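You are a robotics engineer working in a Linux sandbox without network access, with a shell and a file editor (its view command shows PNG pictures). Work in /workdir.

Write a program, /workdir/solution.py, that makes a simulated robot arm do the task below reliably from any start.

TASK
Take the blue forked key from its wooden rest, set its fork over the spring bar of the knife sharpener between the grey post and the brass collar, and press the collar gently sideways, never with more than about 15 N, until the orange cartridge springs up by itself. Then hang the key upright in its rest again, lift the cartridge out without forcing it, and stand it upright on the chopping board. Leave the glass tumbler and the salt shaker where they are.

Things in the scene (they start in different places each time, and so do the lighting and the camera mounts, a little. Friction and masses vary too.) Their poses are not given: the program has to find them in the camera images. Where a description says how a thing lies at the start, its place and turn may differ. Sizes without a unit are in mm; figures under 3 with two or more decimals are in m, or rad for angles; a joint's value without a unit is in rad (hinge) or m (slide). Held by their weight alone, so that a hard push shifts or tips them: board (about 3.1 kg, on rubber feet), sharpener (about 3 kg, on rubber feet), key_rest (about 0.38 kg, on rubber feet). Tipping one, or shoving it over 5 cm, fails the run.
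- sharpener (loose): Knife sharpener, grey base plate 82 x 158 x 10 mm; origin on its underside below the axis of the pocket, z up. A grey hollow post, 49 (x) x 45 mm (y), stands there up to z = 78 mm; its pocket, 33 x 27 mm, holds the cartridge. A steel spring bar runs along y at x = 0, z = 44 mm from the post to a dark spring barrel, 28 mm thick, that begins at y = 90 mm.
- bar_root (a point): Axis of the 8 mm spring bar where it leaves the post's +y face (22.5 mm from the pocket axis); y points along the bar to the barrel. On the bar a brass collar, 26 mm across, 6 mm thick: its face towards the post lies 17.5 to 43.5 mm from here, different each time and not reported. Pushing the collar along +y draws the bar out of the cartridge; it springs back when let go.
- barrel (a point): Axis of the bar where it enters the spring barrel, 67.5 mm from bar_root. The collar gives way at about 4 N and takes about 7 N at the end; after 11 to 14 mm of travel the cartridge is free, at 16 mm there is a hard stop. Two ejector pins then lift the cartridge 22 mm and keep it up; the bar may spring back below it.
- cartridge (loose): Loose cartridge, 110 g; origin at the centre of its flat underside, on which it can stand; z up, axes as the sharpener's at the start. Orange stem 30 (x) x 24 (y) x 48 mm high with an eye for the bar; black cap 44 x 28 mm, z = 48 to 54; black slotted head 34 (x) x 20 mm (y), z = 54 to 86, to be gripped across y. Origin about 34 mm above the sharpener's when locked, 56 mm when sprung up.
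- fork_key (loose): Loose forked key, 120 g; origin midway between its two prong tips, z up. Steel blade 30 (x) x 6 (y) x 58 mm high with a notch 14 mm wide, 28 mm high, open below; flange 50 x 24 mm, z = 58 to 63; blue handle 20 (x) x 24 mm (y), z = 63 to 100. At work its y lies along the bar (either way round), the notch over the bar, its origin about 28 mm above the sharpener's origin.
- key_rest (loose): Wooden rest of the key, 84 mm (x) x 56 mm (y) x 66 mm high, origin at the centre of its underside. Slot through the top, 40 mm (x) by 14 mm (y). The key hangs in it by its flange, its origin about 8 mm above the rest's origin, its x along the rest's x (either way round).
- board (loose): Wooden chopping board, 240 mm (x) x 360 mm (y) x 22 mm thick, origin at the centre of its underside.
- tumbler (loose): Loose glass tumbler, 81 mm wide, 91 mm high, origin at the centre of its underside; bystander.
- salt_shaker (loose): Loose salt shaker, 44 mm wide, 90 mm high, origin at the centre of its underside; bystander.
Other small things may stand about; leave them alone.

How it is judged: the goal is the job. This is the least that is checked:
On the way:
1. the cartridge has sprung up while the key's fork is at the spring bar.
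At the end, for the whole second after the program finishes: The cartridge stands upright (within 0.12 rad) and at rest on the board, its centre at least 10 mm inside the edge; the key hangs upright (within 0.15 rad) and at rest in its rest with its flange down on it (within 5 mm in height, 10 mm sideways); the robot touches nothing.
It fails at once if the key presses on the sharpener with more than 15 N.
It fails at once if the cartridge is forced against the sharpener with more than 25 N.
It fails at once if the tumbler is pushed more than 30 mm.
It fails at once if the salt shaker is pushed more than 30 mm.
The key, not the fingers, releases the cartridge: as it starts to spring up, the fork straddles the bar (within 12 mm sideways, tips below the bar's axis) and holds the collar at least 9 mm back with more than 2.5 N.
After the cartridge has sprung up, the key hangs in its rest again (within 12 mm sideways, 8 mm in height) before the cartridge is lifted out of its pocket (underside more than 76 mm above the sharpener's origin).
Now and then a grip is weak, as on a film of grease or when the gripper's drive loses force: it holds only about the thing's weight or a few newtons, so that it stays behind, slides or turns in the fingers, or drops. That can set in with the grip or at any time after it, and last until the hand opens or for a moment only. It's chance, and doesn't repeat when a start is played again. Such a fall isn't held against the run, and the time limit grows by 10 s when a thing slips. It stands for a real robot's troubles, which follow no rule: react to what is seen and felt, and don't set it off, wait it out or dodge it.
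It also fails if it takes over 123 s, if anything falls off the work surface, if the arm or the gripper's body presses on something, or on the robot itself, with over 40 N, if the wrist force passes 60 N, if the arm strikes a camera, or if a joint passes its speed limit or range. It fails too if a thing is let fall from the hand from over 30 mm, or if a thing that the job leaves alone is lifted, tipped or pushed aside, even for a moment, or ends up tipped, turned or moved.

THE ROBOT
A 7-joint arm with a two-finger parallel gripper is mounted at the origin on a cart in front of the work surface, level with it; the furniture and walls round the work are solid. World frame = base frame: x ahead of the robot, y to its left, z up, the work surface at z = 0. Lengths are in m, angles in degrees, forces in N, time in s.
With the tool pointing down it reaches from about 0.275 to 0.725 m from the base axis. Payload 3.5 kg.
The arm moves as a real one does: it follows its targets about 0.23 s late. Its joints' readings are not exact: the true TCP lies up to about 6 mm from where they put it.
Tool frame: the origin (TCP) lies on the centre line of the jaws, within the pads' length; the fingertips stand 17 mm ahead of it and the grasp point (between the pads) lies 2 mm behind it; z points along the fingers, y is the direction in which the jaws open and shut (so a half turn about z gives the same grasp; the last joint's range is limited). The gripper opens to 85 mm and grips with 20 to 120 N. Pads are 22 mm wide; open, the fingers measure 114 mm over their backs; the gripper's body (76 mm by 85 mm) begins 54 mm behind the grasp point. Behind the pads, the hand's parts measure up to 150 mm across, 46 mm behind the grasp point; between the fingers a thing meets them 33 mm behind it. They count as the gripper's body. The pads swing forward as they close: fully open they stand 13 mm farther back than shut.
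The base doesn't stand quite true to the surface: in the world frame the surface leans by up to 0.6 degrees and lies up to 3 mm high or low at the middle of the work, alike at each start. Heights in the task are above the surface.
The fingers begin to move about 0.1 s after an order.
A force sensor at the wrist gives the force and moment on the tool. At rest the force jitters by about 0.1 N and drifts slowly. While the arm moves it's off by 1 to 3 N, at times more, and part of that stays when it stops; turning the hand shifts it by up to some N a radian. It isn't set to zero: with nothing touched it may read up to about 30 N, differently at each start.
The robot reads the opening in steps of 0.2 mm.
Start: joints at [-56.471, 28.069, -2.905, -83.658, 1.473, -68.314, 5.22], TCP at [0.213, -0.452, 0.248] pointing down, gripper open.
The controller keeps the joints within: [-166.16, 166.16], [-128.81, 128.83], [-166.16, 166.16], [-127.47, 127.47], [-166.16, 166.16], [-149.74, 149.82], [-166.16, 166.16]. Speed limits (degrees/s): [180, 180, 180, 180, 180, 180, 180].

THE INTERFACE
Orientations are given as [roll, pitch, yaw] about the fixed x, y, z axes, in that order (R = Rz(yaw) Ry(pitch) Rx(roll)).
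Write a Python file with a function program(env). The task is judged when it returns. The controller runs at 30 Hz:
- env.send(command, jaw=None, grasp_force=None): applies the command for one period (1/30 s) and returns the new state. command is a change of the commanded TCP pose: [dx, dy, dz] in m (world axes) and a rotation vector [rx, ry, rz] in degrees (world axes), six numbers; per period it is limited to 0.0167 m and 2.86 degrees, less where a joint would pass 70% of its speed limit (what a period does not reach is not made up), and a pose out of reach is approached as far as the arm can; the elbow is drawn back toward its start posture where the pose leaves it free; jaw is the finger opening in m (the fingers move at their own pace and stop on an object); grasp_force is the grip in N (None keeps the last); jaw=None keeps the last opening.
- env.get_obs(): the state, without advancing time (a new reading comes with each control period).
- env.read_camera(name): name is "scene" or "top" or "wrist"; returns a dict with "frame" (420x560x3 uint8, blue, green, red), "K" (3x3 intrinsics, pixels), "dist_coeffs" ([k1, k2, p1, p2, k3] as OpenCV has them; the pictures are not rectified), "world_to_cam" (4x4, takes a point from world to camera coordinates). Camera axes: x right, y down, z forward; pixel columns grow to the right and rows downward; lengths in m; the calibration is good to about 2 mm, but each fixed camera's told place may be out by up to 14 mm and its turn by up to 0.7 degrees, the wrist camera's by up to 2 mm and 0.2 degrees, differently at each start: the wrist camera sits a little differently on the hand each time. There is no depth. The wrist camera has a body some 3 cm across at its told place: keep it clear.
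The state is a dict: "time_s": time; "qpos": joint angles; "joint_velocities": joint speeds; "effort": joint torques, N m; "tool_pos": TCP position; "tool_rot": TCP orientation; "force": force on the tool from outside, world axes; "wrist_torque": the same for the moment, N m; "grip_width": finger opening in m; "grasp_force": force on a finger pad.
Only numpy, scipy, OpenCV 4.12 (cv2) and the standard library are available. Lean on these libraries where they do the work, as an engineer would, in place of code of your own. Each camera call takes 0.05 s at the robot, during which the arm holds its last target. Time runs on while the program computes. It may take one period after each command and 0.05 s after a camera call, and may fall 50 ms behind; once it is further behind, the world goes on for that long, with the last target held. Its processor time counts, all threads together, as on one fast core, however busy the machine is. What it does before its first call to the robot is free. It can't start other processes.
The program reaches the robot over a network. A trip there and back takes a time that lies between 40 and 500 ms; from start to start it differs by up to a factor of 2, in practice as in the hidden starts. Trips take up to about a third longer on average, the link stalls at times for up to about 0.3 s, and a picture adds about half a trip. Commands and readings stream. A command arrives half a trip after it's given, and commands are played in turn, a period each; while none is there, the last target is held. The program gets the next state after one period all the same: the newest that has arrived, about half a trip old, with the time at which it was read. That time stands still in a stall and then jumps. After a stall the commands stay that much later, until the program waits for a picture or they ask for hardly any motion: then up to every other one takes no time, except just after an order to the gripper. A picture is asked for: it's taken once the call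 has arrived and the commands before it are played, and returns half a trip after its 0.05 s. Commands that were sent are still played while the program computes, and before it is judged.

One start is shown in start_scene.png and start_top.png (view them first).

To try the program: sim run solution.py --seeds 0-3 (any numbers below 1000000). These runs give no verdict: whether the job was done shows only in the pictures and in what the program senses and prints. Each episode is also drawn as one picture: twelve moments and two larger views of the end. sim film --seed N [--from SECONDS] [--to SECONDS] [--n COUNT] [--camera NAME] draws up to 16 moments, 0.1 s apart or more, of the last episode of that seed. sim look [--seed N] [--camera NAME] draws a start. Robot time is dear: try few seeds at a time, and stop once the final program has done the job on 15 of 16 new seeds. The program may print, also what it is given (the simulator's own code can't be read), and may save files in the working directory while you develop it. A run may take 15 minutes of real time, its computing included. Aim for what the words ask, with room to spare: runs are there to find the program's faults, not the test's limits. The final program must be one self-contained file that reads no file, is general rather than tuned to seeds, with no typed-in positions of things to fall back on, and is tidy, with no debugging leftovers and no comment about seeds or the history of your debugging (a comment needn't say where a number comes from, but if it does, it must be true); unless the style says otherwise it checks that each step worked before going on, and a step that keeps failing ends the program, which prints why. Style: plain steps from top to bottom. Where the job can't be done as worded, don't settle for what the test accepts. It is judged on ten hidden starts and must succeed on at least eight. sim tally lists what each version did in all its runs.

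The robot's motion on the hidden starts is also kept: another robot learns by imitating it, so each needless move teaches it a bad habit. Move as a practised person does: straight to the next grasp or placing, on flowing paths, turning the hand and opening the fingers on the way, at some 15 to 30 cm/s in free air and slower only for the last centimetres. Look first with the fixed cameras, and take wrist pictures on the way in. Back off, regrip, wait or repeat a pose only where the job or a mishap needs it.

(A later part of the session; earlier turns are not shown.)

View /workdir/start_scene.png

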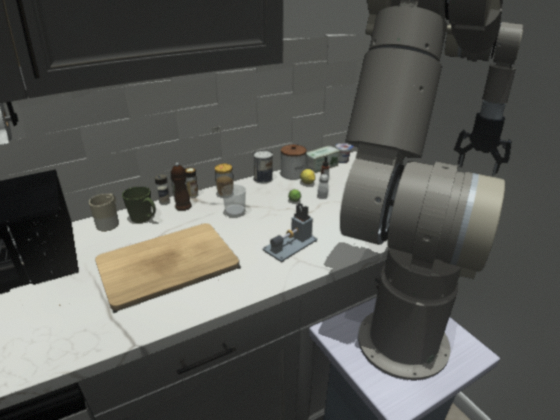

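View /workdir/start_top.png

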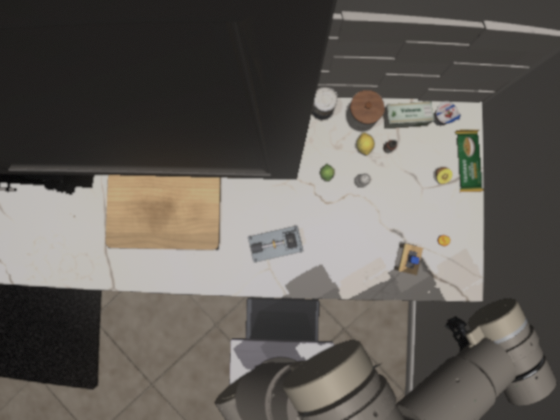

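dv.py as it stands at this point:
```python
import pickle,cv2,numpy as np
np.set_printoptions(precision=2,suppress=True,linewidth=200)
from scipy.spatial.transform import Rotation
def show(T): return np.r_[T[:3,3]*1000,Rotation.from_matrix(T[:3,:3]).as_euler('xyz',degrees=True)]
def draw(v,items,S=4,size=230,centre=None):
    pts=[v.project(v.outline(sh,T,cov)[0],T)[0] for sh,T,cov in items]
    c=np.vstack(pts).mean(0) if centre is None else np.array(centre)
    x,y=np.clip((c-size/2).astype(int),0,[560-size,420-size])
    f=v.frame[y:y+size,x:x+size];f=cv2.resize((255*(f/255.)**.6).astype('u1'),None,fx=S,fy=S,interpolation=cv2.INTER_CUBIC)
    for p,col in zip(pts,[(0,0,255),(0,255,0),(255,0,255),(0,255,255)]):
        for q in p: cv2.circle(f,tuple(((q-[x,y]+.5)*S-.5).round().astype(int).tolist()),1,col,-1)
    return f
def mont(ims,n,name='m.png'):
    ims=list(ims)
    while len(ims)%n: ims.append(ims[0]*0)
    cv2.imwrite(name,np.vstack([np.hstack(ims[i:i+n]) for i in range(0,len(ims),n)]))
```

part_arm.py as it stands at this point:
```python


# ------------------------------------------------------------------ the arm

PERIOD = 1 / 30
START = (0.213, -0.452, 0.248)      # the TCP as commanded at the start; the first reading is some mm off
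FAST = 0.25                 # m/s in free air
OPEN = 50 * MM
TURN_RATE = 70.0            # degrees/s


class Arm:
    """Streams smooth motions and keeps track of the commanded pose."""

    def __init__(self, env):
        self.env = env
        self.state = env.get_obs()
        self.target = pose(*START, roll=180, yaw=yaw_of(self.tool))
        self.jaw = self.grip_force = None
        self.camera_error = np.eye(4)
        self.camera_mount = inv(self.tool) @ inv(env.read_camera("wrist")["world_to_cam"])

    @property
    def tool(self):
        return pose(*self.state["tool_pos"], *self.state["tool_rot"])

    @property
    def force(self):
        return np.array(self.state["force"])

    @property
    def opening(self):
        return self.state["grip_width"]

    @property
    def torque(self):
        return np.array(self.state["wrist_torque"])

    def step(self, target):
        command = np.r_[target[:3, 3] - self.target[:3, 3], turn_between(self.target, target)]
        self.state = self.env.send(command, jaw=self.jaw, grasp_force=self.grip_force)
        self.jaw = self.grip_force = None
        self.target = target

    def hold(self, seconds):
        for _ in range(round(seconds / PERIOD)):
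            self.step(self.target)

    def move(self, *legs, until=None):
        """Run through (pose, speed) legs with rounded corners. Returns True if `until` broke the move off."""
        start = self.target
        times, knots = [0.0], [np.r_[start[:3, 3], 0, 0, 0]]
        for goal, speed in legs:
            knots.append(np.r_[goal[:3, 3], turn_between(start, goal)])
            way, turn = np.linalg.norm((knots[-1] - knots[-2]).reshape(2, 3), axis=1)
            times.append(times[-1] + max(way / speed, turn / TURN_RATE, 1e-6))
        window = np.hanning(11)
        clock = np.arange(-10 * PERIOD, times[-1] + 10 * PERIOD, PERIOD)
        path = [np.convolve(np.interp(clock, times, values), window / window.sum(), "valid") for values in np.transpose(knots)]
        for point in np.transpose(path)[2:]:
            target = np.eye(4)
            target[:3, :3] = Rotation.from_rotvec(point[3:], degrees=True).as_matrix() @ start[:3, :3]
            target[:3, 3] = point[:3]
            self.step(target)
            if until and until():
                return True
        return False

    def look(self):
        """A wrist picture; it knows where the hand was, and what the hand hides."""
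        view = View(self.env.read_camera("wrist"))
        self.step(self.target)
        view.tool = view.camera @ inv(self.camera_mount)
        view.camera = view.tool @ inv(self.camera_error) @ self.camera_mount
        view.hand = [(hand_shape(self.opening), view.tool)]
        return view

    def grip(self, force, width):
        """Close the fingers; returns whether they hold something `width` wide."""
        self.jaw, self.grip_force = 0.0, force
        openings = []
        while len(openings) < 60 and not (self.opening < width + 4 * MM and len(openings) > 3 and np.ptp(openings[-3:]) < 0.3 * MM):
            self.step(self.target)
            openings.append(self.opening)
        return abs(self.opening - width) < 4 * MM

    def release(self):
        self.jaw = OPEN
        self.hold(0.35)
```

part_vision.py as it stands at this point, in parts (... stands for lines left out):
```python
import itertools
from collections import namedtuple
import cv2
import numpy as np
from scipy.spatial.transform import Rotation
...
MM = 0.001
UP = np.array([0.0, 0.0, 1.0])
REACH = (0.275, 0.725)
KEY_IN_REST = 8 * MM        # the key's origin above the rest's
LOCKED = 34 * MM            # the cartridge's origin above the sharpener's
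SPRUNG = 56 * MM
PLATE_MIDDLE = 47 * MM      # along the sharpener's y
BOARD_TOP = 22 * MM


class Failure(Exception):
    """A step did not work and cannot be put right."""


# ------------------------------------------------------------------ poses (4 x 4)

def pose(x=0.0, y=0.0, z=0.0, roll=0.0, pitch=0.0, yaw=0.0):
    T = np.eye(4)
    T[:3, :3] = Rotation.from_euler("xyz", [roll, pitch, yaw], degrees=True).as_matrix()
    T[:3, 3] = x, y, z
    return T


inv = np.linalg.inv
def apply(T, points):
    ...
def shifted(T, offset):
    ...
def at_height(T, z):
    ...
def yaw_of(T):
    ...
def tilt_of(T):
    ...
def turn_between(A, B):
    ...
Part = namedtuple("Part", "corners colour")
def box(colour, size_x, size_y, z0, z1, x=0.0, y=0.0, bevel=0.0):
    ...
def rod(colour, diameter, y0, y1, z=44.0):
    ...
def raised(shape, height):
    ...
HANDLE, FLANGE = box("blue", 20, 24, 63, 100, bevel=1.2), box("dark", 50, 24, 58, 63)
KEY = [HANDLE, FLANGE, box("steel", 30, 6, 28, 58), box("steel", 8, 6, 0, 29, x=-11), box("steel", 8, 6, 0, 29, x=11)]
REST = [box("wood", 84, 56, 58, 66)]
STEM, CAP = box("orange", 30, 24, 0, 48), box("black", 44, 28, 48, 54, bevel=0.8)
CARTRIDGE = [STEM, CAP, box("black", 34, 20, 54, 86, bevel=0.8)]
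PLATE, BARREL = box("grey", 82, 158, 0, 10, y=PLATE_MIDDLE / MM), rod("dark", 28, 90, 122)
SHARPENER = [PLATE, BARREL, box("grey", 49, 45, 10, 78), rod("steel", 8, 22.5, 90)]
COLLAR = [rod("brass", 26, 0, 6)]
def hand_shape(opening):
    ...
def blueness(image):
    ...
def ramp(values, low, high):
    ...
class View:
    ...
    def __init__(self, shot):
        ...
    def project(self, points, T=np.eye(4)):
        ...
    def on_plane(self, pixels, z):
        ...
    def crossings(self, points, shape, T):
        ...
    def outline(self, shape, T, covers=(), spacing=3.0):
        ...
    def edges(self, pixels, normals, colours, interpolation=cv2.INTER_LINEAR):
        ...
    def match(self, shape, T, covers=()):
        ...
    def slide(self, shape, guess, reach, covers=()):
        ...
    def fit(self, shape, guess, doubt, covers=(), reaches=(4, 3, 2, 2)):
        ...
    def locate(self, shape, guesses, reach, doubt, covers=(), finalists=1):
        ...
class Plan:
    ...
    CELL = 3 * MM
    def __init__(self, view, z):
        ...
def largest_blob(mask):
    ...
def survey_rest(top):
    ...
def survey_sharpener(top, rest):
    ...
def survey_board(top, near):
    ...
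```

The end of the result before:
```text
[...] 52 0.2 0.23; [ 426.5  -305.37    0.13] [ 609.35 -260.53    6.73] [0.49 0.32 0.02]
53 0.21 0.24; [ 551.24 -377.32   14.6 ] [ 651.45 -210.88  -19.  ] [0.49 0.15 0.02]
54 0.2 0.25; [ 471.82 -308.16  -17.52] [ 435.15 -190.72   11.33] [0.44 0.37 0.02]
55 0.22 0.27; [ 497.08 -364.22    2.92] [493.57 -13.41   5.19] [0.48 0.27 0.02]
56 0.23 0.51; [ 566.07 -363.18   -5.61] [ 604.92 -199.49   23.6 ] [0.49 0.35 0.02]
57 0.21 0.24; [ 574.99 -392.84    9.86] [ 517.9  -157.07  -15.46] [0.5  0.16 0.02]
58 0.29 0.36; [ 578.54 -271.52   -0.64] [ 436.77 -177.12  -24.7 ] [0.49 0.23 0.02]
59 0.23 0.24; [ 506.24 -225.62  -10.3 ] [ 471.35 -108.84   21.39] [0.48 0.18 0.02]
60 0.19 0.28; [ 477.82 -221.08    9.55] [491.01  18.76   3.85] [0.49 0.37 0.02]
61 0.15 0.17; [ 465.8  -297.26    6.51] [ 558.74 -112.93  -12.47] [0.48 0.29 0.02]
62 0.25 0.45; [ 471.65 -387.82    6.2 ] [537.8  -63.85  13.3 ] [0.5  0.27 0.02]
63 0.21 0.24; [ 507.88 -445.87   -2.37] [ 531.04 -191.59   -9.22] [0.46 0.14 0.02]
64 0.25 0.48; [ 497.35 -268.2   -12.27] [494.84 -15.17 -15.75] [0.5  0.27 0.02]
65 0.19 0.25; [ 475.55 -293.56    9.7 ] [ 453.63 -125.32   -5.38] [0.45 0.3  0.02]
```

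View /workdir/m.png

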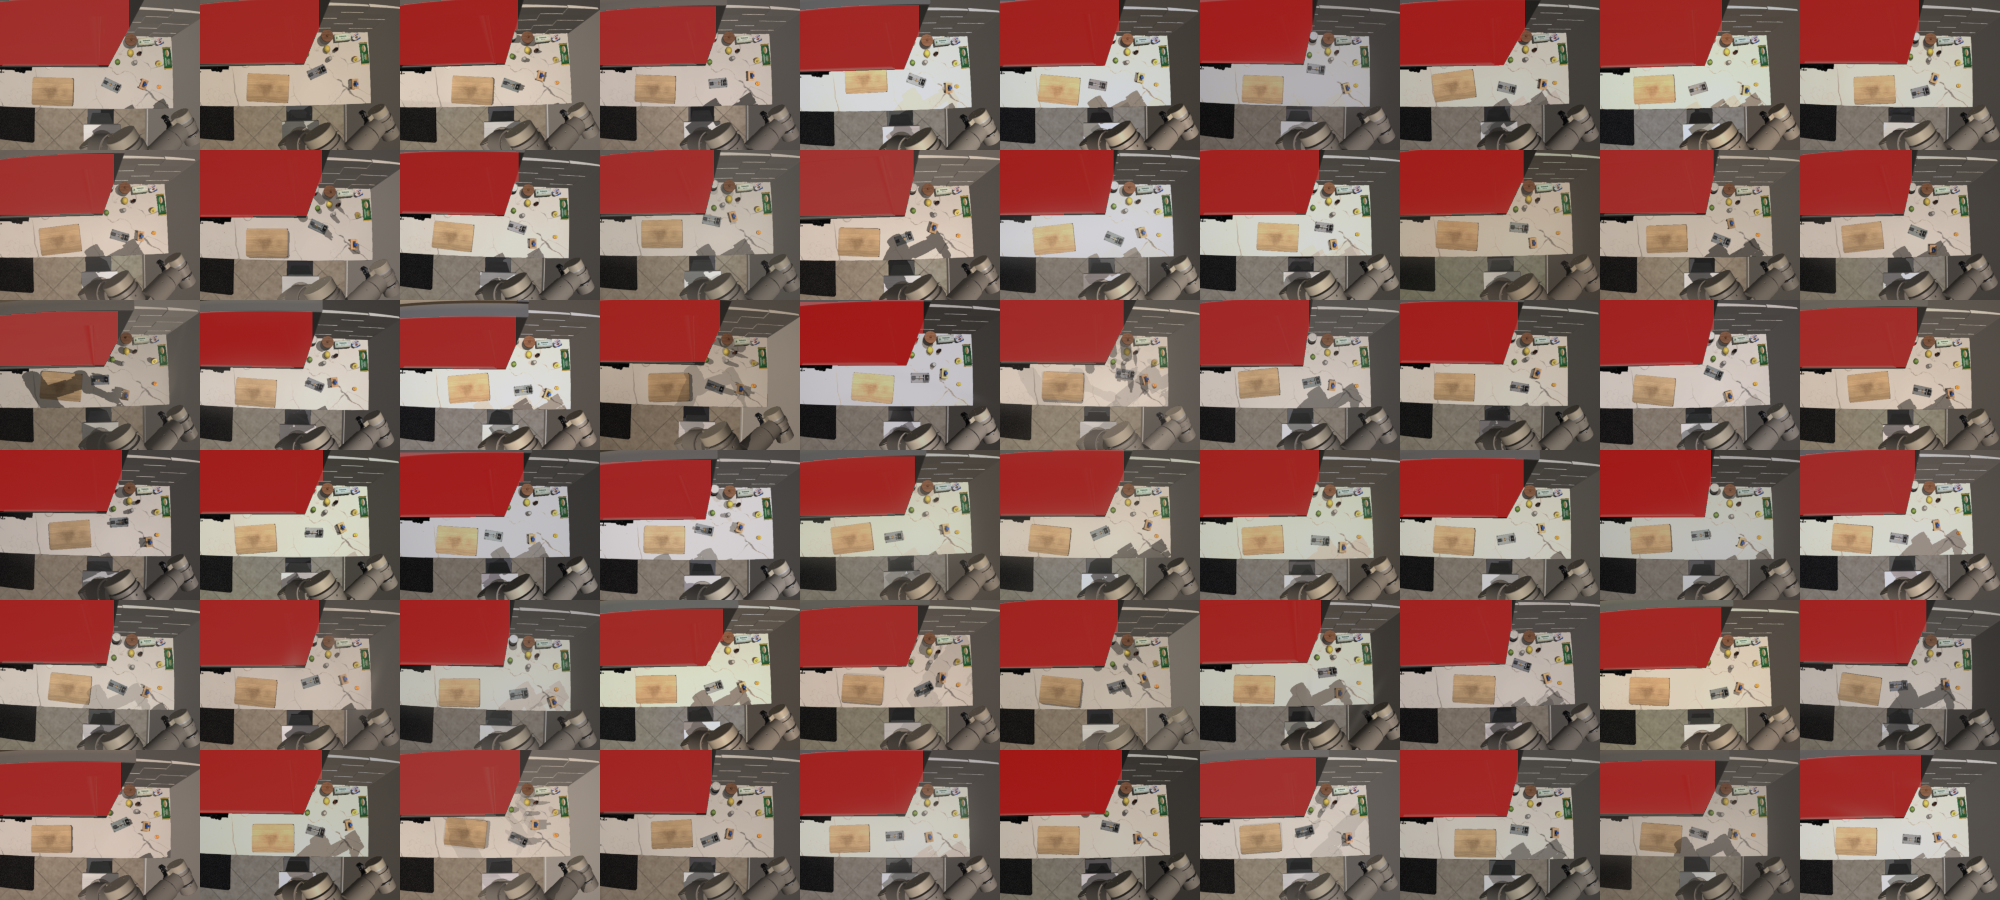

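```bash
cd /workdir; cat >> part_vision.py <<'E'


def survey_overhang(top):
    """For each pixel of the top picture, how many pixels away the wall cabinet over the counter is."""
    grey = cv2.medianBlur(cv2.cvtColor(top.frame, cv2.COLOR_BGR2GRAY), 11)
    dark = (grey < 0.5 * np.percentile(grey, 90)).astype(np.uint8)
    cabinet = largest_blob(cv2.morphologyEx(dark, cv2.MORPH_OPEN, np.ones((81, 141)), borderValue=0))
    return cv2.distanceTransform((cabinet == 0).astype(np.uint8), cv2.DIST_L2, 5)
E
cat > part_arm.py <<'E'


# ------------------------------------------------------------------ the arm

PERIOD = 1 / 30
START = (0.213, -0.452, 0.248)      # the TCP as commanded at the start; the first reading is some mm off
FAST = 0.25                         # m/s in free air
TURN_RATE = 70.0                    # degrees/s
OPEN = 50 * MM

SHOULDER_HEIGHT, UPPER_ARM, FOREARM, WRIST_TO_TCP = 0.345, 0.417, 0.331, 0.344
WRIST_SIDE_OFFSET = 0.056           # the wrist lies this far to the right of the plane through the base axis
WRIST_HOUSING = (-0.03, 0.135)      # its extent along the axis of the last joint but one
WRIST_RADIUS = 0.043


def wrist_axis(tool):
    """Centre of the wrist and the axis of its housing for a tool pose, with the elbow up."""
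    wrist = apply(tool, -UP * WRIST_TO_TCP)
    radius = np.hypot(*wrist[:2])
    heading = np.arctan2(wrist[1], wrist[0]) + np.arcsin(min(WRIST_SIDE_OFFSET / radius, 1))
    span = np.hypot(radius, wrist[2] - SHOULDER_HEIGHT)
    slope = np.arctan2(wrist[2] - SHOULDER_HEIGHT, radius)
    slope -= np.arccos(np.clip((span ** 2 + FOREARM ** 2 - UPPER_ARM ** 2) / (2 * span * FOREARM), -1, 1))
    forearm = np.array([np.cos(heading) * np.cos(slope), np.sin(heading) * np.cos(slope), np.sin(slope)])
    axis = np.cross(forearm, tool[:3, 2])
    return wrist, axis / np.linalg.norm(axis)


def between(A, B, share):
    """The pose a share of the way from A to B."""
    T = shifted(A, share * (B - A)[:3, 3])
    T[:3, :3] = Rotation.from_rotvec(share * turn_between(A, B), degrees=True).as_matrix() @ A[:3, :3]
    return T


def arch(start, goal, clear, top):
    """Legs that rise straight to height `clear`, swing across at `top` and come down on `goal`."""
    lead = min(0.25, 0.03 / (np.linalg.norm((goal - start)[:2, 3]) + 1e-9))
    legs = [(at_height(start, max(clear, start[2, 3])), 0.18), (at_height(between(start, goal, lead), top), FAST)]
    if goal[2, 3] < top:
        legs.append((at_height(between(start, goal, 1 - lead), top), FAST))
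    return legs + [(goal, FAST)]


class Arm:
    """Streams smooth motions and keeps track of the commanded pose."""

    def __init__(self, env):
        self.env = env
        self.state = env.get_obs()
        self.target = pose(*START, roll=180, yaw=yaw_of(self.tool))
        self.jaw = self.grip_force = None
        self.held_width = 0.0
        self.camera_mount = inv(self.tool) @ inv(env.read_camera("wrist")["world_to_cam"])
        self.camera_correction = np.eye(4)

    @property
    def tool(self):
        return pose(*self.state["tool_pos"], *self.state["tool_rot"])

    @property
    def force(self):
        return np.array(self.state["force"])

    @property
    def torque(self):
        return np.array(self.state["wrist_torque"])

    @property
    def opening(self):
        return self.state["grip_width"]

    def step(self, target):
        command = np.r_[target[:3, 3] - self.target[:3, 3], turn_between(self.target, target)]
        self.state = self.env.send(command, jaw=self.jaw, grasp_force=self.grip_force)
        self.jaw = self.grip_force = None
        self.target = target

    def hold(self, seconds):
        for _ in range(round(seconds / PERIOD)):
            self.step(self.target)

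    def check_grip(self):
        if self.opening < self.held_width - 8 * MM:
            self.held_width = 0.0
            raise Lost("it slipped out of the fingers")

    def move(self, *legs, until=None):
        """Run through (pose, speed) legs with rounded corners. Returns True if `until` broke the move off."""
        start = self.target
        times, knots = [0.0], [np.r_[start[:3, 3], 0, 0, 0]]
        for goal, speed in legs:
            knots.append(np.r_[goal[:3, 3], turn_between(start, goal)])
            way, turn = np.linalg.norm((knots[-1] - knots[-2]).reshape(2, 3), axis=1)
            times.append(times[-1] + max(way / speed, turn / TURN_RATE, 1e-6))
        window = np.hanning(11)
        clock = np.arange(-10 * PERIOD, times[-1] + 10 * PERIOD, PERIOD)
        path = [np.convolve(np.interp(clock, times, values), window / window.sum(), "valid") for values in np.transpose(knots)]
        for point in np.transpose(path)[2:]:
            target = pose(*point[:3])
            target[:3, :3] = Rotation.from_rotvec(point[3:], degrees=True).as_matrix() @ start[:3, :3]
            self.step(target)
            self.check_grip()
            if until and until():
                return True
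        return False

    def look(self):
        """A wrist picture; it knows where the hand was, and what the hand hides."""
        view = View(self.env.read_camera("wrist"))
        self.step(self.target)
        self.check_grip()
        view.tool = view.camera @ inv(self.camera_mount)
        view.camera = view.tool @ self.camera_correction @ self.camera_mount
        view.hand = [(hand_shape(self.opening), view.tool)]
        return view

    def grip(self, force, width):
        """Close the fingers on something `width` wide."""
        self.hold(0.15)
        self.jaw, self.grip_force = 0.0, force
        steady, last = 0, self.state
        for _ in range(60):
            self.step(self.target)
            if self.state["time_s"] > last["time_s"]:
                still = abs(self.opening - last["grip_width"]) < 0.3 * MM and self.opening < width + 5 * MM
                steady, last = steady + 1 if still else 0, self.state
            if steady == 2:
                break
        if abs(self.opening - width) > 5 * MM:
            raise Lost("the fingers missed it")
        self.held_width = width

    def release(self):
        self.jaw, self.held_width = OPEN, 0.0
        self.hold(0.35)
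E
python3 - <<'E'
s=open('/workdir/part_vision.py').read()
s=s.replace('''cannot be put right."""
''','''cannot be put right."""


class Lost(Exception):
    """A thing is not in the hand, or not where it was put, and must be looked for."""
''')
open('/workdir/part_vision.py','w').write(s)
E
cat > part_task.py <<'E'


# ------------------------------------------------------------------ the job

TRIES = 4
KEY_GRASP = pose(z=84 * MM, roll=180, yaw=-90)      # across the key's x, which keeps the fingers clear of the cartridge
FORK_HEIGHT = 30 * MM
BAR_HEIGHT = 44 * MM
STROKE = 16.8 * MM                                  # commanded; the arm yields about 2 mm of it
PUSH_LIMIT = 9.5                                    # N
SENSOR_TO_COLLAR = 0.26                             # lever that turns the wrist moment into the push
STANDING = (10, 10, 6, 0.2, 0.2, 5)                 # doubt about the pose of a thing on the counter
SEEN = 0.5                                          # least match at which a thing counts as seen


def level(T):
    return pose(*T[:3, 3], yaw=yaw_of(T))


def cartridge_grasp(lean):
    return pose(z=76 * MM, pitch=-lean) @ pose(roll=180)


class Job:
    def __init__(self, env):
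        """Look with the fixed top camera."""
        self.arm = Arm(env)
        self.top = View(env.read_camera("top"))
        self.rest = survey_rest(self.top)
        self.sharpener = survey_sharpener(self.top, self.rest)
        self.board_spot = survey_board(self.top, self.sharpener[:3, 3])
        self.overhang = survey_overhang(self.top)
        self.key = self.rest @ pose(z=KEY_IN_REST)
        self.grasp = KEY_GRASP
        self.sprung = False

    def clear_of_cabinet(self, *tools):
        """Does the wrist, on its way through these tool poses, stay outside the cabinet as the top camera sees it?"""
        points = []
        for A, B in zip(tools, tools[1:]):
            for share in np.linspace(0, 1, 6):
                wrist, axis = wrist_axis(between(A, B, share))
                points += [wrist + pose(yaw=swivel)[:3, :3] @ axis * along for along in WRIST_HOUSING for swivel in (-7, 7)]
        pixels = self.top.project(np.array(points))[0]
        gaps = cv2.remap(self.overhang, pixels[:, None].astype(np.float32), None, cv2.INTER_NEAREST, borderMode=cv2.BORDER_REPLICATE)
        depths = apply(inv(self.top.camera), points)[:, 2]
        return np.all(gaps[:, 0] * depths / self.top.K[0, 0] > WRIST_RADIUS + 12 * MM)

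    def least_lean(self, path):
        """The smallest lean of the hand towards the robot at which path(lean) clears the cabinet."""
        for lean in range(0, 27, 2):
            if self.clear_of_cabinet(*path(lean)):
                return lean
        raise Failure("the wall cabinet is in the arm's way")

    def fork_at(self, along, lift, lean):
        """Tool pose for the fork `along` the bar, drawn back by `lift`, and rolled about the bar by `lean`."""
        return self.sharpener @ pose(y=along, z=BAR_HEIGHT, pitch=-lean) @ pose(z=FORK_HEIGHT - BAR_HEIGHT + lift) @ self.grasp

    def see_key_in_hand(self, view):
        """Measure how the key sits in the fingers; returns whether it still sits as it was taken."""
        doubt = (3, 5, 5, 4, 0, 0)
        key, match = view.locate(KEY, [view.tool @ inv(self.grasp)], 8, doubt, view.hand)
        if match < 0.7:
            guesses = [view.tool @ pose(z=slid * MM, pitch=turned) @ inv(KEY_GRASP) for slid in (0, 7, 14, 21) for turned in range(-32, 33, 8)]
            key, match = max((key, match), view.locate(KEY, guesses, 16, doubt, view.hand, 4), key=lambda found: found[1])
        if match < 0.4:
            raise Failure("the key cannot be made out in the hand")
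        sideways = pose(y=-apply(inv(view.tool) @ key, UP * 0.06)[1])       # the fingers centre the key: this is the camera's error
        self.arm.camera_correction = sideways @ self.arm.camera_correction
        view.camera = view.tool @ self.arm.camera_correction @ self.arm.camera_mount
        self.grasp = inv(sideways @ inv(view.tool) @ key)
        slip = KEY_GRASP @ inv(self.grasp)
        print('   key slip',sh(slip),round(match,2),sideways[1,3]*1000)
        return tilt_of(slip) < 3 and slip[2, 3] > -5 * MM

    def find_key(self):
        """Fly to the rest with the fingers opening, and measure it and the key from above."""
        arm = self.arm
        arm.jaw = OPEN
        arm.move((at_height(self.rest @ pose(y=0.015) @ KEY_GRASP, 0.17), FAST))
        view = arm.look()
        rest, match = view.locate(REST + raised([HANDLE, FLANGE], KEY_IN_REST), [self.rest], 60, STANDING, view.hand)
        if match < SEEN:
            raise Failure("the key's rest is not where the top camera put it")
        error = (rest - self.rest)[:3, 3] * [1, 1, 0]                       # of the top camera, so it applies to all it saw
        self.top.camera, self.sharpener = shifted(self.top.camera, error), shifted(self.sharpener, error)
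        self.board_spot = self.board_spot + error
        self.rest = level(rest)
        if not self.see_key_in_rest(view):
            raise Failure("the key does not hang in its rest")

    def see_key_in_rest(self, view):
        key, match = view.locate([HANDLE, FLANGE], [self.rest @ pose(z=KEY_IN_REST)], 14, (4, 4, 4, 0.5, 0.5, 5), view.hand)
        offset = apply(inv(self.rest), key[:3, 3]) - UP * KEY_IN_REST
        print('   key in rest',offset*1000,round(match,2))
        if match < SEEN or np.abs(offset).max() > 7 * MM:
            return False
        self.key = level(key)
        return True

    def take_key(self):
        self.grasp = KEY_GRASP
        grip = self.key @ KEY_GRASP
        self.arm.move((at_height(grip, min(grip[2, 3] + 0.03, self.arm.target[2, 3])), 0.15), (grip, 0.08))
        self.arm.grip(70, 20 * MM)

    def release_cartridge(self):
        """Carry the key to the sharpener, press the collar, and draw the fork up off the bar."""
        arm, taken_at = self.arm, self.arm.target
        lean = self.least_lean(lambda lean: [taken_at, self.fork_at(0.052, 0.12, lean), self.fork_at(0.08, 0, lean)])
        hover = self.fork_at(0.052, 0.12, lean)
        arm.move(*arch(taken_at, hover, 0.175, hover[2, 3]))

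        view = arm.look()
        if not self.see_key_in_hand(view):
            print("The key has slipped in the fingers: hanging it up to take it anew.")
            return
        self.key = level(taken_at @ inv(self.grasp))
        covers = view.hand + [(KEY, view.tool @ inv(self.grasp))]
        sharpener, match = view.locate(SHARPENER + raised([CAP], LOCKED), [self.sharpener], 24, STANDING, covers)
        collar, collar_match = view.locate(COLLAR, [sharpener @ pose(y=y * MM) for y in range(39, 68, 2)], 0, (0, 3, 0, 0, 0, 0), covers)
        print('   lean',lean,'sharp',sh(inv(self.sharpener)@sharpener),round(match,2),sh(sharpener),'collar',(inv(sharpener) @ collar)[1, 3]*1000,round(collar_match,2))
        if match < SEEN or collar_match < 0.25:
            raise Failure("the sharpener's bar and collar cannot be made out")
        self.sharpener = level(sharpener)
        touch = (inv(sharpener) @ collar)[1, 3] - 3 * MM

        along = touch - 5 * MM
        arm.move((self.fork_at(along, 0.07, lean), 0.15), (self.fork_at(along, 0.03, lean), 0.12), (self.fork_at(along, 0, lean), 0.06))
        arm.hold(0.2)
        self.press_collar(touch, along, lean)
        arm.move((self.fork_at(touch - 2 * MM, 0, lean), 0.05), (self.fork_at(touch - 2 * MM, 0.03, lean), 0.1),
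                 (self.fork_at(touch - 2 * MM, 0.11, lean), 0.18))

    def press_collar(self, touch, along, lean):
        """Push through the collar's stroke, counted from where it is felt, until the cartridge is seen to be up."""
        arm, unloaded, felt = self.arm, self.arm.torque, None
        for stroke in STROKE + np.arange(3) * 1.5 * MM:
            while True:
                push = (unloaded - arm.torque) @ self.sharpener[:3, 0] / SENSOR_TO_COLLAR
                reached = (inv(self.sharpener) @ arm.tool @ inv(self.grasp))[1, 3]
                if felt is None and push > 2:
                    felt = np.clip(reached, touch - 2.5 * MM, touch + 2.5 * MM)
                    print('   felt',(reached-touch)*1000)
                left = (touch if felt is None else felt) + stroke - along
                giving_way = push < 1.5 and reached > touch + 5 * MM
                if left <= 0 or push > PUSH_LIMIT or giving_way:
                    break
                along += np.clip(2 * left, 0.003, 0.015) * PERIOD
                arm.step(self.fork_at(along, 0, lean))
            arm.hold(0.4)
            view = arm.look()
            print('   travel',((inv(self.sharpener) @ arm.tool @ inv(self.grasp))[1, 3]-(felt or touch))*1000,(unloaded - arm.torque) @ self.sharpener[:3, :3] / SENSOR_TO_COLLAR)
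            firm = self.see_key_in_hand(view)
            self.sprung = self.see_cartridge_in_pocket(view)[2, 3] > (LOCKED + SPRUNG) / 2
            if self.sprung or not firm or giving_way or push > PUSH_LIMIT:
                return

    def see_cartridge_in_pocket(self, view):
        """The cartridge's pose in the sharpener's frame."""
        guesses = [self.sharpener @ pose(z=z) for z in (LOCKED, SPRUNG)]
        cartridge, match = view.locate(CARTRIDGE, guesses, 16, (3, 3, 3, 2, 2, 3), view.hand + [(SHARPENER, self.sharpener)], 2)
        print('   in pocket',sh(inv(self.sharpener) @ cartridge),round(match,2))
        if match < SEEN:
            raise Failure("the cartridge cannot be made out in its pocket")
        return inv(self.sharpener) @ cartridge

    def hang_key(self):
        arm = self.arm
        top = (pose(z=0.17) @ self.grasp)[2, 3]
        arm.move(*arch(arm.target, shifted(self.key @ self.grasp, UP * 0.09), top - 0.025, top))
        self.see_key_in_hand(arm.look())
        seat = self.key @ self.grasp
        arm.move((shifted(seat, UP * 0.07), 0.1), (shifted(seat, UP * 0.008), 0.1), (shifted(seat, UP * 0.5 * MM), 0.03))
        arm.hold(0.2)
        arm.release()
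        if not self.see_key_in_rest(arm.look()):
            raise Lost("it does not hang in its rest")

    def move_cartridge(self):
        arm = self.arm
        def stand():
            return pose(*self.board_spot + UP * self.sharpener[2, 3], yaw=yaw_of(self.sharpener))
        lean = self.least_lean(lambda lean: [arm.target] + [T @ cartridge_grasp(lean) for T in (self.sharpener @ pose(z=0.11), shifted(stand(), UP * 0.09), stand())])
        grasp = cartridge_grasp(lean)
        hover = self.sharpener @ pose(z=SPRUNG) @ grasp @ pose(x=-0.01, z=-0.06)
        arm.move(*arch(arm.target, hover, 0.14, hover[2, 3]))
        view = arm.look()
        cartridge = self.sharpener @ self.see_cartridge_in_pocket(view)
        sharpener, match = view.locate(SHARPENER, [self.sharpener], 10, STANDING, view.hand + [(CARTRIDGE, cartridge)])
        print('   lean',lean,'sharp',sh(inv(self.sharpener)@sharpener),round(match,2))
        if match < SEEN:
            raise Failure("the sharpener cannot be made out")
        self.sharpener = level(sharpener)
        grip = self.sharpener @ pose(z=SPRUNG) @ grasp
        arm.move((grip @ pose(z=-0.028), 0.12), (grip, 0.08))
        t0=arm.torque
        arm.grip(25, 20 * MM)
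        print('   grip side force',(arm.torque-t0)@self.sharpener[:3,:3]/.2)
        out = shifted(grip, UP * 0.025)
        arm.move((out, 0.06), *arch(out, shifted(stand() @ grasp, UP * 0.03), 0.17, 0.185))
        view = arm.look()
        held, match = view.locate(CARTRIDGE, [view.tool @ pose(z=slid * MM) @ inv(grasp) for slid in (0, 7, 14, 21)], 16, (3, 3, 3, 0, 3, 0), view.hand, 2)
        print('   held',sh(grasp@inv(view.tool)@held),round(match,2))
        if match > SEEN:
            grasp = inv(held) @ view.tool
        seat = stand() @ grasp
        f0=arm.force
        hit=arm.move((shifted(seat, UP * 0.003), 0.06), (shifted(seat, -UP * 0.012), 0.004), until=lambda: (arm.force - f0)[2] > 3)
        print('   touch',hit,(arm.tool-seat)[2,3]*1000)
        arm.step(at_height(arm.target, arm.tool[2, 3] + 0.5 * MM))
        arm.release()
        view = arm.look()
        C, q = view.locate(CARTRIDGE, [view.tool @ inv(grasp)], 16, (3, 3, 3, 3, 3, 3), view.hand)
        print('   stands',sh(C),round(q,2))
        arm.move((arm.target @ pose(z=-0.06), 0.15))


sh=lambda T:np.r_[T[:3,3]*1000,Rotation.from_matrix(T[:3,:3]).as_euler('xyz',degrees=True)]
np.set_printoptions(precision=1,suppress=True,linewidth=200)
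def program(env):
    try:
        job = Job(env)
        job.find_key()
        for _ in range(TRIES):
            job.take_key()
            job.release_cartridge()
            job.hang_key()
            if job.sprung:
                break
        job.move_cartridge()
    except (Failure,Lost) as why:
        print("Stopped:", why, job.arm.state['time_s'])
        job.arm.held_width=0;job.arm.jaw=.085;job.arm.move((at_height(job.arm.target,.22),.2));job.arm.hold(.5);job.arm.look()
E
cat part_vision.py part_arm.py part_task.py harness.py > dev.py; sim run dev.py --seeds 1,6,47 | sed -E 's/([0-9]\.[0-9]{2})[0-9]+/\1/g'
```

```text
seed 1: ran (30.42 s, 0.78 s of it while the program computed)
  peaks (forces smoothed over 0.04 s; joint_speed as a share of its limit): {'wrist_N': 21.03, 'joint_speed': 0.34}
  printed:
       key in rest [ 0.7  0.5 -2.1] 0.83
       key slip [-0.   1.2 -2.3 -0.7  0.  -0. ] 0.83 2.52
       lean 14 sharp [ 1.8  2.5  0.2 -0.3 -0.1 -0.5] 0.71 [ 593.6 -196.6    0.2   -0.3   -0.1   22.6] collar 43.03 0.65
       felt 0.96
       travel 15.16 [6.8 0.2 1.4]
       key slip [-0.   0.6 -4.6 -2.1  0.  -0. ] 0.77 -0.11
       in pocket [-1.3 -1.5 57.5 -0.8  0.2  0.3] 0.87
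       key slip [-0.   0.7 -4.6 -2.1  0.  -0. ] 0.81 0.00
       key in rest [ 0.6 -0.5 -3.3] 0.87
       in pocket [-1.5 -1.8 57.2 -0.1 -0.4  0. ] 0.85
       lean 18 sharp [-0.8 -1.2  0.4  0.   0.   0.3] 0.81
       grip side force [-0.2 -0.1 -0.1]
       held [-2.8 -0.1  3.5 -0.   1.6 -0. ] 0.65
       touch True 1.99
       stands [472.8 171.4  21.2  -0.3  -0.5  22.8] 0.85
    saved run 4
seed 6: ran (31.89 s, 0.64 s of it while the program computed)
  peaks (forces smoothed over 0.04 s; joint_speed as a share of its limit): {'wrist_N': 23.57, 'joint_speed': 0.27}
  printed:
       key in rest [ 0.4 -0.3 -0.5] 0.92
       key slip [-0.   1.  -2.5 -1.5  0.   0. ] 0.83 0.30
       lean 16 sharp [ 3.4 -4.2  2.7 -0.  -0.1 -0.3] 0.74 [ 609.7 -188.9    2.7   -0.    -0.1   -6.9] collar 42.59 0.65
       felt 1.05
       travel 15.08 [6.7 0.9 1.8]
       key slip [-0.   0.4 -2.6 -2.   0.   0. ] 0.83 -0.01
       in pocket [-1.3 -1.7 56.3 -1.2 -0.1  0.5] 0.88
       key slip [-0.   0.9 -2.6 -1.6  0.  -0. ] 0.85 0.03
       key in rest [ 0.8 -1.2  0.2] 0.91
       in pocket [-1.6  2.  56.7  2.4 -0.1  0.2] 0.78
       lean 20 sharp [-0.1 -0.4  1.2  0.   0.   0.2] 0.85
       grip side force [ 0.2  0.4 -0.1]
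       held [-1.8  1.2 -1.5 -0.  -0.7  0. ] 0.66
       touch True -3.85
       stands [453.6 228.3  21.4   0.2  -0.7  -6.2] 0.99
    saved run 5
seed 47: ran (32.27 s, 0.87 s of it while the program computed)
  peaks (forces smoothed over 0.04 s; joint_speed as a share of its limit): {'wrist_N': 40.12, 'joint_speed': 0.34}
  printed:
       key in rest [ 0.3 -0.5  0.8] 0.75
       key slip [-0.   2.  -2.4 -0.5  0.  -0. ] 0.83 1.26
       lean 20 sharp [ 0.8 -0.4 -1.3 -0.1 -0.2 -0.6] 0.74 [ 627.  -215.6   -1.3   -0.1   -0.2  -21.2] collar 57.16 0.39
       felt -2.19
       travel 14.38 [ 6.3 -0.7  2. ]
       key slip [-0.   1.6 -2.8 -0.9  0.  -0. ] 0.81 -0.02
       in pocket [-1.2 -7.2 57.8  0.2  0.5  0.4] 0.78
       key slip [-0.   1.7 -2.7 -0.7  0.  -0. ] 0.88 0.00
       key in rest [ 1.2 -0.4  2.9] 0.91
       in pocket [-0.  -5.2 58.3  0.3 -0.6  0.4] 0.72
       lean 24 sharp [ 1.3 -2.5  2.4 -0.1 -0.1  1. ] 0.84
       grip side force [-0.1  0.4 -0.1]
       held [-2.  -1.  -0.   0.  -0.5  0. ] 0.66
       touch True -2.30
       stands [473.8 150.4  19.7  -0.3  -1.1 -19.9] 0.97
    saved run 6
seed 1 drawn, picture: /workdir/pics/film_9_1.png
seed 6 drawn, picture: /workdir/pics/film_9_6.png
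seed 47 drawn, picture: /workdir/pics/film_9_47.png
3 run
```

View /workdir/pics/film_9_47.png

```bash
cd /workdir; cat > an.py <<'E'
import sys
from part_vision import *
from dv import *
def housing(q):
    R=np.eye(3);Rs=[R]
    for i,a in enumerate(q*[1,1,1,-1,1,-1,1]):
        R=R@(pose(yaw=a) if i%2==0 else pose(pitch=a))[:3,:3];Rs.append(R)
    W=.3447*Rs[0][:,2]+.1194*Rs[1][:,1]+.4167*Rs[2][:,2]-.0993*Rs[3][:,1]+.3311*Rs[4][:,2]-.0761*Rs[5][:,1]
    return W,Rs[5][:,1]
def gap(q):
    W,a=housing(q);P=W+np.linspace(-.03,.135,8)[:,None]*a
    return np.linalg.norm(np.maximum([.595,-.02,.5]-P,0),axis=1).min()-.043
if __name__=='__main__':
  for k in sys.argv[1:]:
    log,pics=pickle.load(open(f'data/run{k}.pkl','rb'))
    g=[gap(o['qpos']) for c,o,j in log];i=np.argmin(g);print('run',k,'cabinet gap',round(g[i]*1000),'at',log[i][1]['time_s'],log[i][1]['qpos'])
    F=np.array([o['force'] for c,o,j in log]);d=np.linalg.norm(F-np.roll(F,15,0),axis=1)[15:];i=d.argmax()+15
    for c,o,j in log[i-20:i+12:2]:print('  ',round(o['time_s'],2),round((c[2]+.248)*1000,1),o['tool_pos']*1000,o['force']-F[i-25],round(o['grip_width']*1000,1),j)
E
python3 an.py 4 5 6;python3 -c "
from dv import *
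log,pics=pickle.load(open('data/run6.pkl','rb'))
mont([cv2.resize((255*(c['frame'][40:380,110:410]/255.)**.7).astype('u1'),None,fx=1.6,fy=1.6,interpolation=cv2.INTER_CUBIC) for n,c,o,k in pics[2:]],4)"
```

View /workdir/m.png

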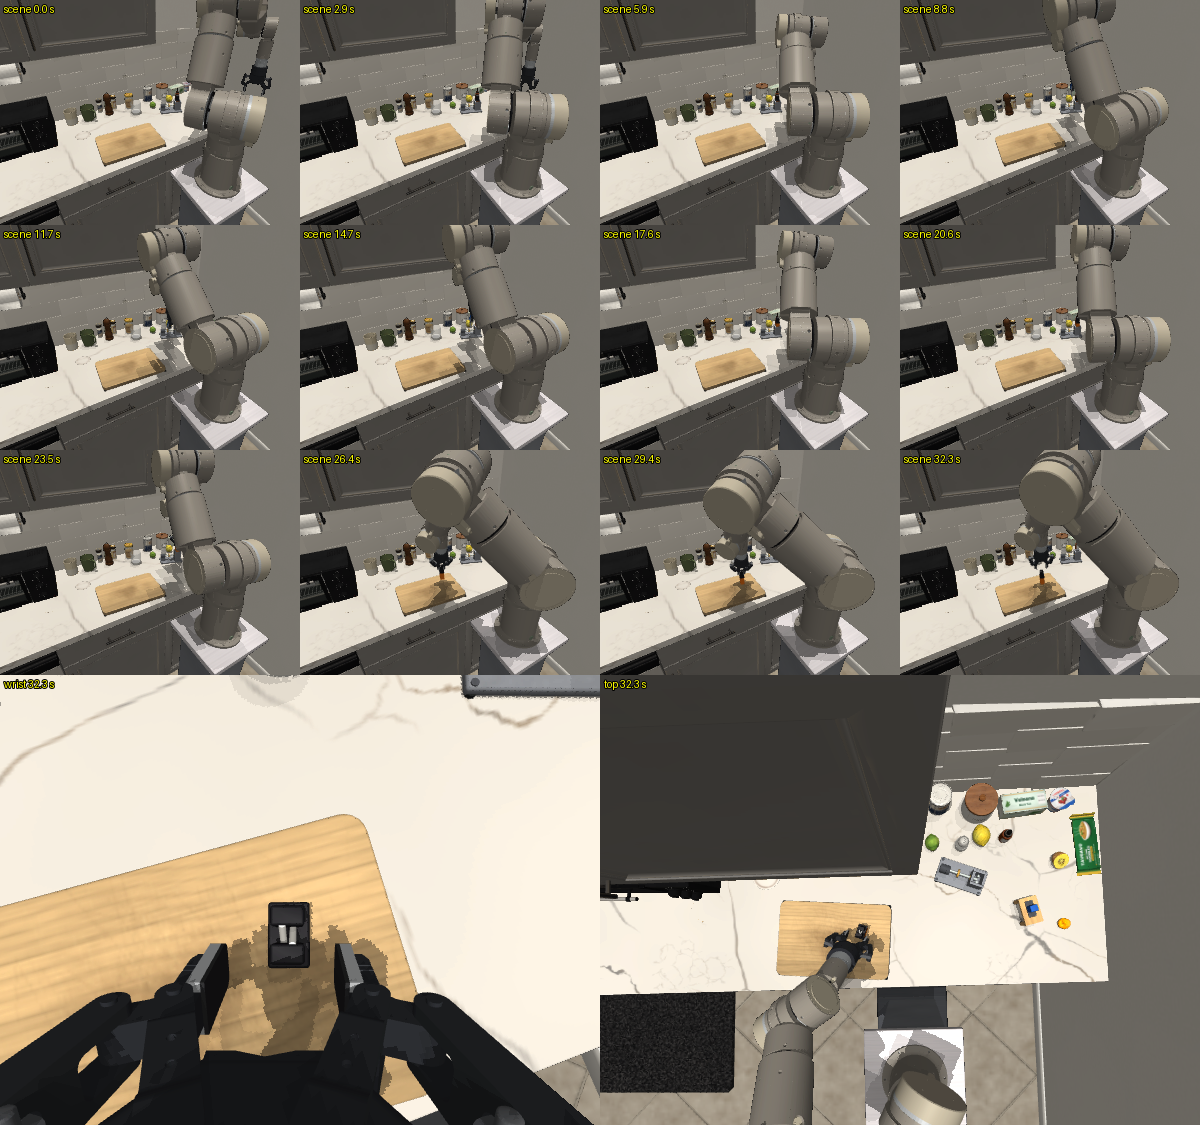

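```text
run 4 cabinet gap 40 at 12.9 [-16.91  38.48   2.3  -89.91  11.55 -41.4   44.1 ]
   26.8 96.1 [471.7  171.46 102.62] [-0.02 -0.08  0.18] 19.4 None
   26.98 95.8 [472.03 171.89  98.79] [0.22 0.21 0.14] 19.4 None
   27.02 95.5 [472.06 172.11  98.36] [0.43 0.37 0.24] 19.4 None
   27.07 95.3 [471.91 172.17  97.76] [0.38 0.24 0.15] 19.4 None
   27.18 95.0 [471.87 171.71  97.2 ] [-0.06  0.59  1.43] 19.4 None
   27.25 97.7 [472.01 171.37  97.14] [-0.35  1.83  4.18] 19.4 None
   27.32 97.7 [472.02 171.38  97.08] [-0.67  2.14  7.44] 19.4 None
   27.37 97.7 [472.12 171.41  97.02] [-1.85  2.03 10.  ] 19.4 None
   27.45 97.7 [472.28 171.46  96.94] [-3.5   1.89 14.27] 19.4 None
   27.51 97.7 [472.37 171.47  96.89] [-4.54  1.66 17.76] 19.4 None
   27.58 97.7 [472.48 171.49  96.83] [-6.25  1.61 21.61] 19.4 None
   28.21 97.8 [472.3  171.5   98.04] [0.54 0.3  1.58] 50.0 None
   28.27 99.2 [472.21 171.5   97.93] [0.39 0.12 1.51] 50.0 None
   28.32 103.9 [472.19 171.5   97.9 ] [0.58 0.07 1.52] 50.0 None
   28.4 111.9 [472.2  171.5   97.91] [0.54 0.15 1.38] 50.0 None
   28.48 121.2 [472.21 171.51  97.93] [0.43 0.07 1.54] 50.0 None
run 5 cabinet gap 26 at 13.6917 [ -9.42  38.03  -2.28 -88.75   7.64 -37.7   80.09]
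   28.45 98.0 [455.99 228.89 100.4 ] [-0.05  0.16 -0.22] 19.4 None
   28.5 97.7 [455.99 228.9  100.2 ] [ 0.02  0.04 -0.23] 19.4 None
   28.58 97.5 [456.   228.9   99.87] [ 0.06 -0.11 -0.19] 19.4 None
   28.65 97.2 [456.   228.9   99.61] [-0.03 -0.04 -0.38] 19.4 None
   28.72 96.9 [456.08 228.89  99.44] [-0.87 -0.29  2.2 ] 19.4 None
   28.75 99.9 [456.12 228.88  99.41] [-1.38 -0.22  3.62] 19.4 None
   28.8 99.9 [456.2  228.87  99.37] [-2.31 -0.34  6.5 ] 19.4 None
   28.92 99.9 [456.38 228.83  99.28] [-4.62 -0.61 12.49] 19.4 None
   28.98 99.9 [456.49 228.81  99.24] [-6.02 -0.47 15.89] 19.4 None
   29.04 99.9 [456.57 228.8   99.21] [-7.22 -0.7  18.66] 19.4 None
   29.1 99.9 [456.66 228.79  99.18] [-8.02 -0.77 21.4 ] 19.4 None
   29.66 100.0 [456.06 228.84  99.88] [0.18 0.01 0.63] 50.0 None
   29.75 101.5 [456.03 228.88 100.02] [ 0.35 -0.04  0.73] 50.0 None
   29.81 106.2 [456.02 228.88 100.07] [ 0.11 -0.07  0.77] 50.0 None
   29.88 114.2 [456.02 228.89 100.11] [0.07 0.07 0.72] 50.0 None
   29.95 123.5 [456.01 228.9  100.14] [0.24 0.06 0.65] 50.0 None
run 6 cabinet gap 37 at 15.6917 [-10.95  30.43  -3.86 -81.29   2.06 -52.61  88.49]
   5.93 89.7 [ 519.98 -380.55   92.3 ] [ 2.67 -0.45  0.79] 19.3 None
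   5.96 93.4 [ 519.91 -380.6    92.27] [ 3.11 -0.22  0.38] 19.3 None
   6.02 101.7 [ 519.87 -380.57   92.25] [ 3.16 -0.66  1.03] 19.3 None
   6.16 113.1 [ 519.89 -380.58   92.26] [ 3.19 -0.65  0.84] 19.3 None
   6.22 125.1 [ 519.88 -380.56   92.26] [ 3.38 -0.87  0.67] 19.3 None
   6.26 137.1 [ 519.87 -380.57   92.26] [ 3.46 -0.89  0.67] 19.3 None
   6.33 149.1 [ 519.87 -380.56   92.26] [ 3.36 -0.92  0.59] 19.3 None
   6.4 161.1 [ 519.87 -380.56   92.26] [ 3.45 -0.9   0.63] 19.3 None
   6.47 173.7 [ 519.9  -380.54   92.28] [ 3.55 -1.13 -0.83] 19.3 None
   6.56 187.0 [ 520.09 -380.25   92.56] [  8.71  -5.6  -17.73] 19.3 None
   6.61 200.8 [ 520.47 -378.88   92.78] [ 18.41  -5.63 -37.32] 19.3 None
   6.67 212.8 [ 519.96 -376.14   94.99] [ 16.87  -4.05 -38.86] 19.3 None
   6.72 220.0 [ 520.24 -375.47  101.01] [ 17.43  -5.68 -37.82] 19.3 None
   6.8 222.4 [ 521.6  -376.91  115.82] [ 16.6   -5.35 -36.94] 19.3 None
   6.88 222.5 [ 522.55 -377.7   131.2 ] [ 17.22  -5.63 -36.16] 19.3 None
   6.94 222.5 [ 522.57 -377.49  141.17] [ 17.57  -5.52 -36.44] 19.3 None
```

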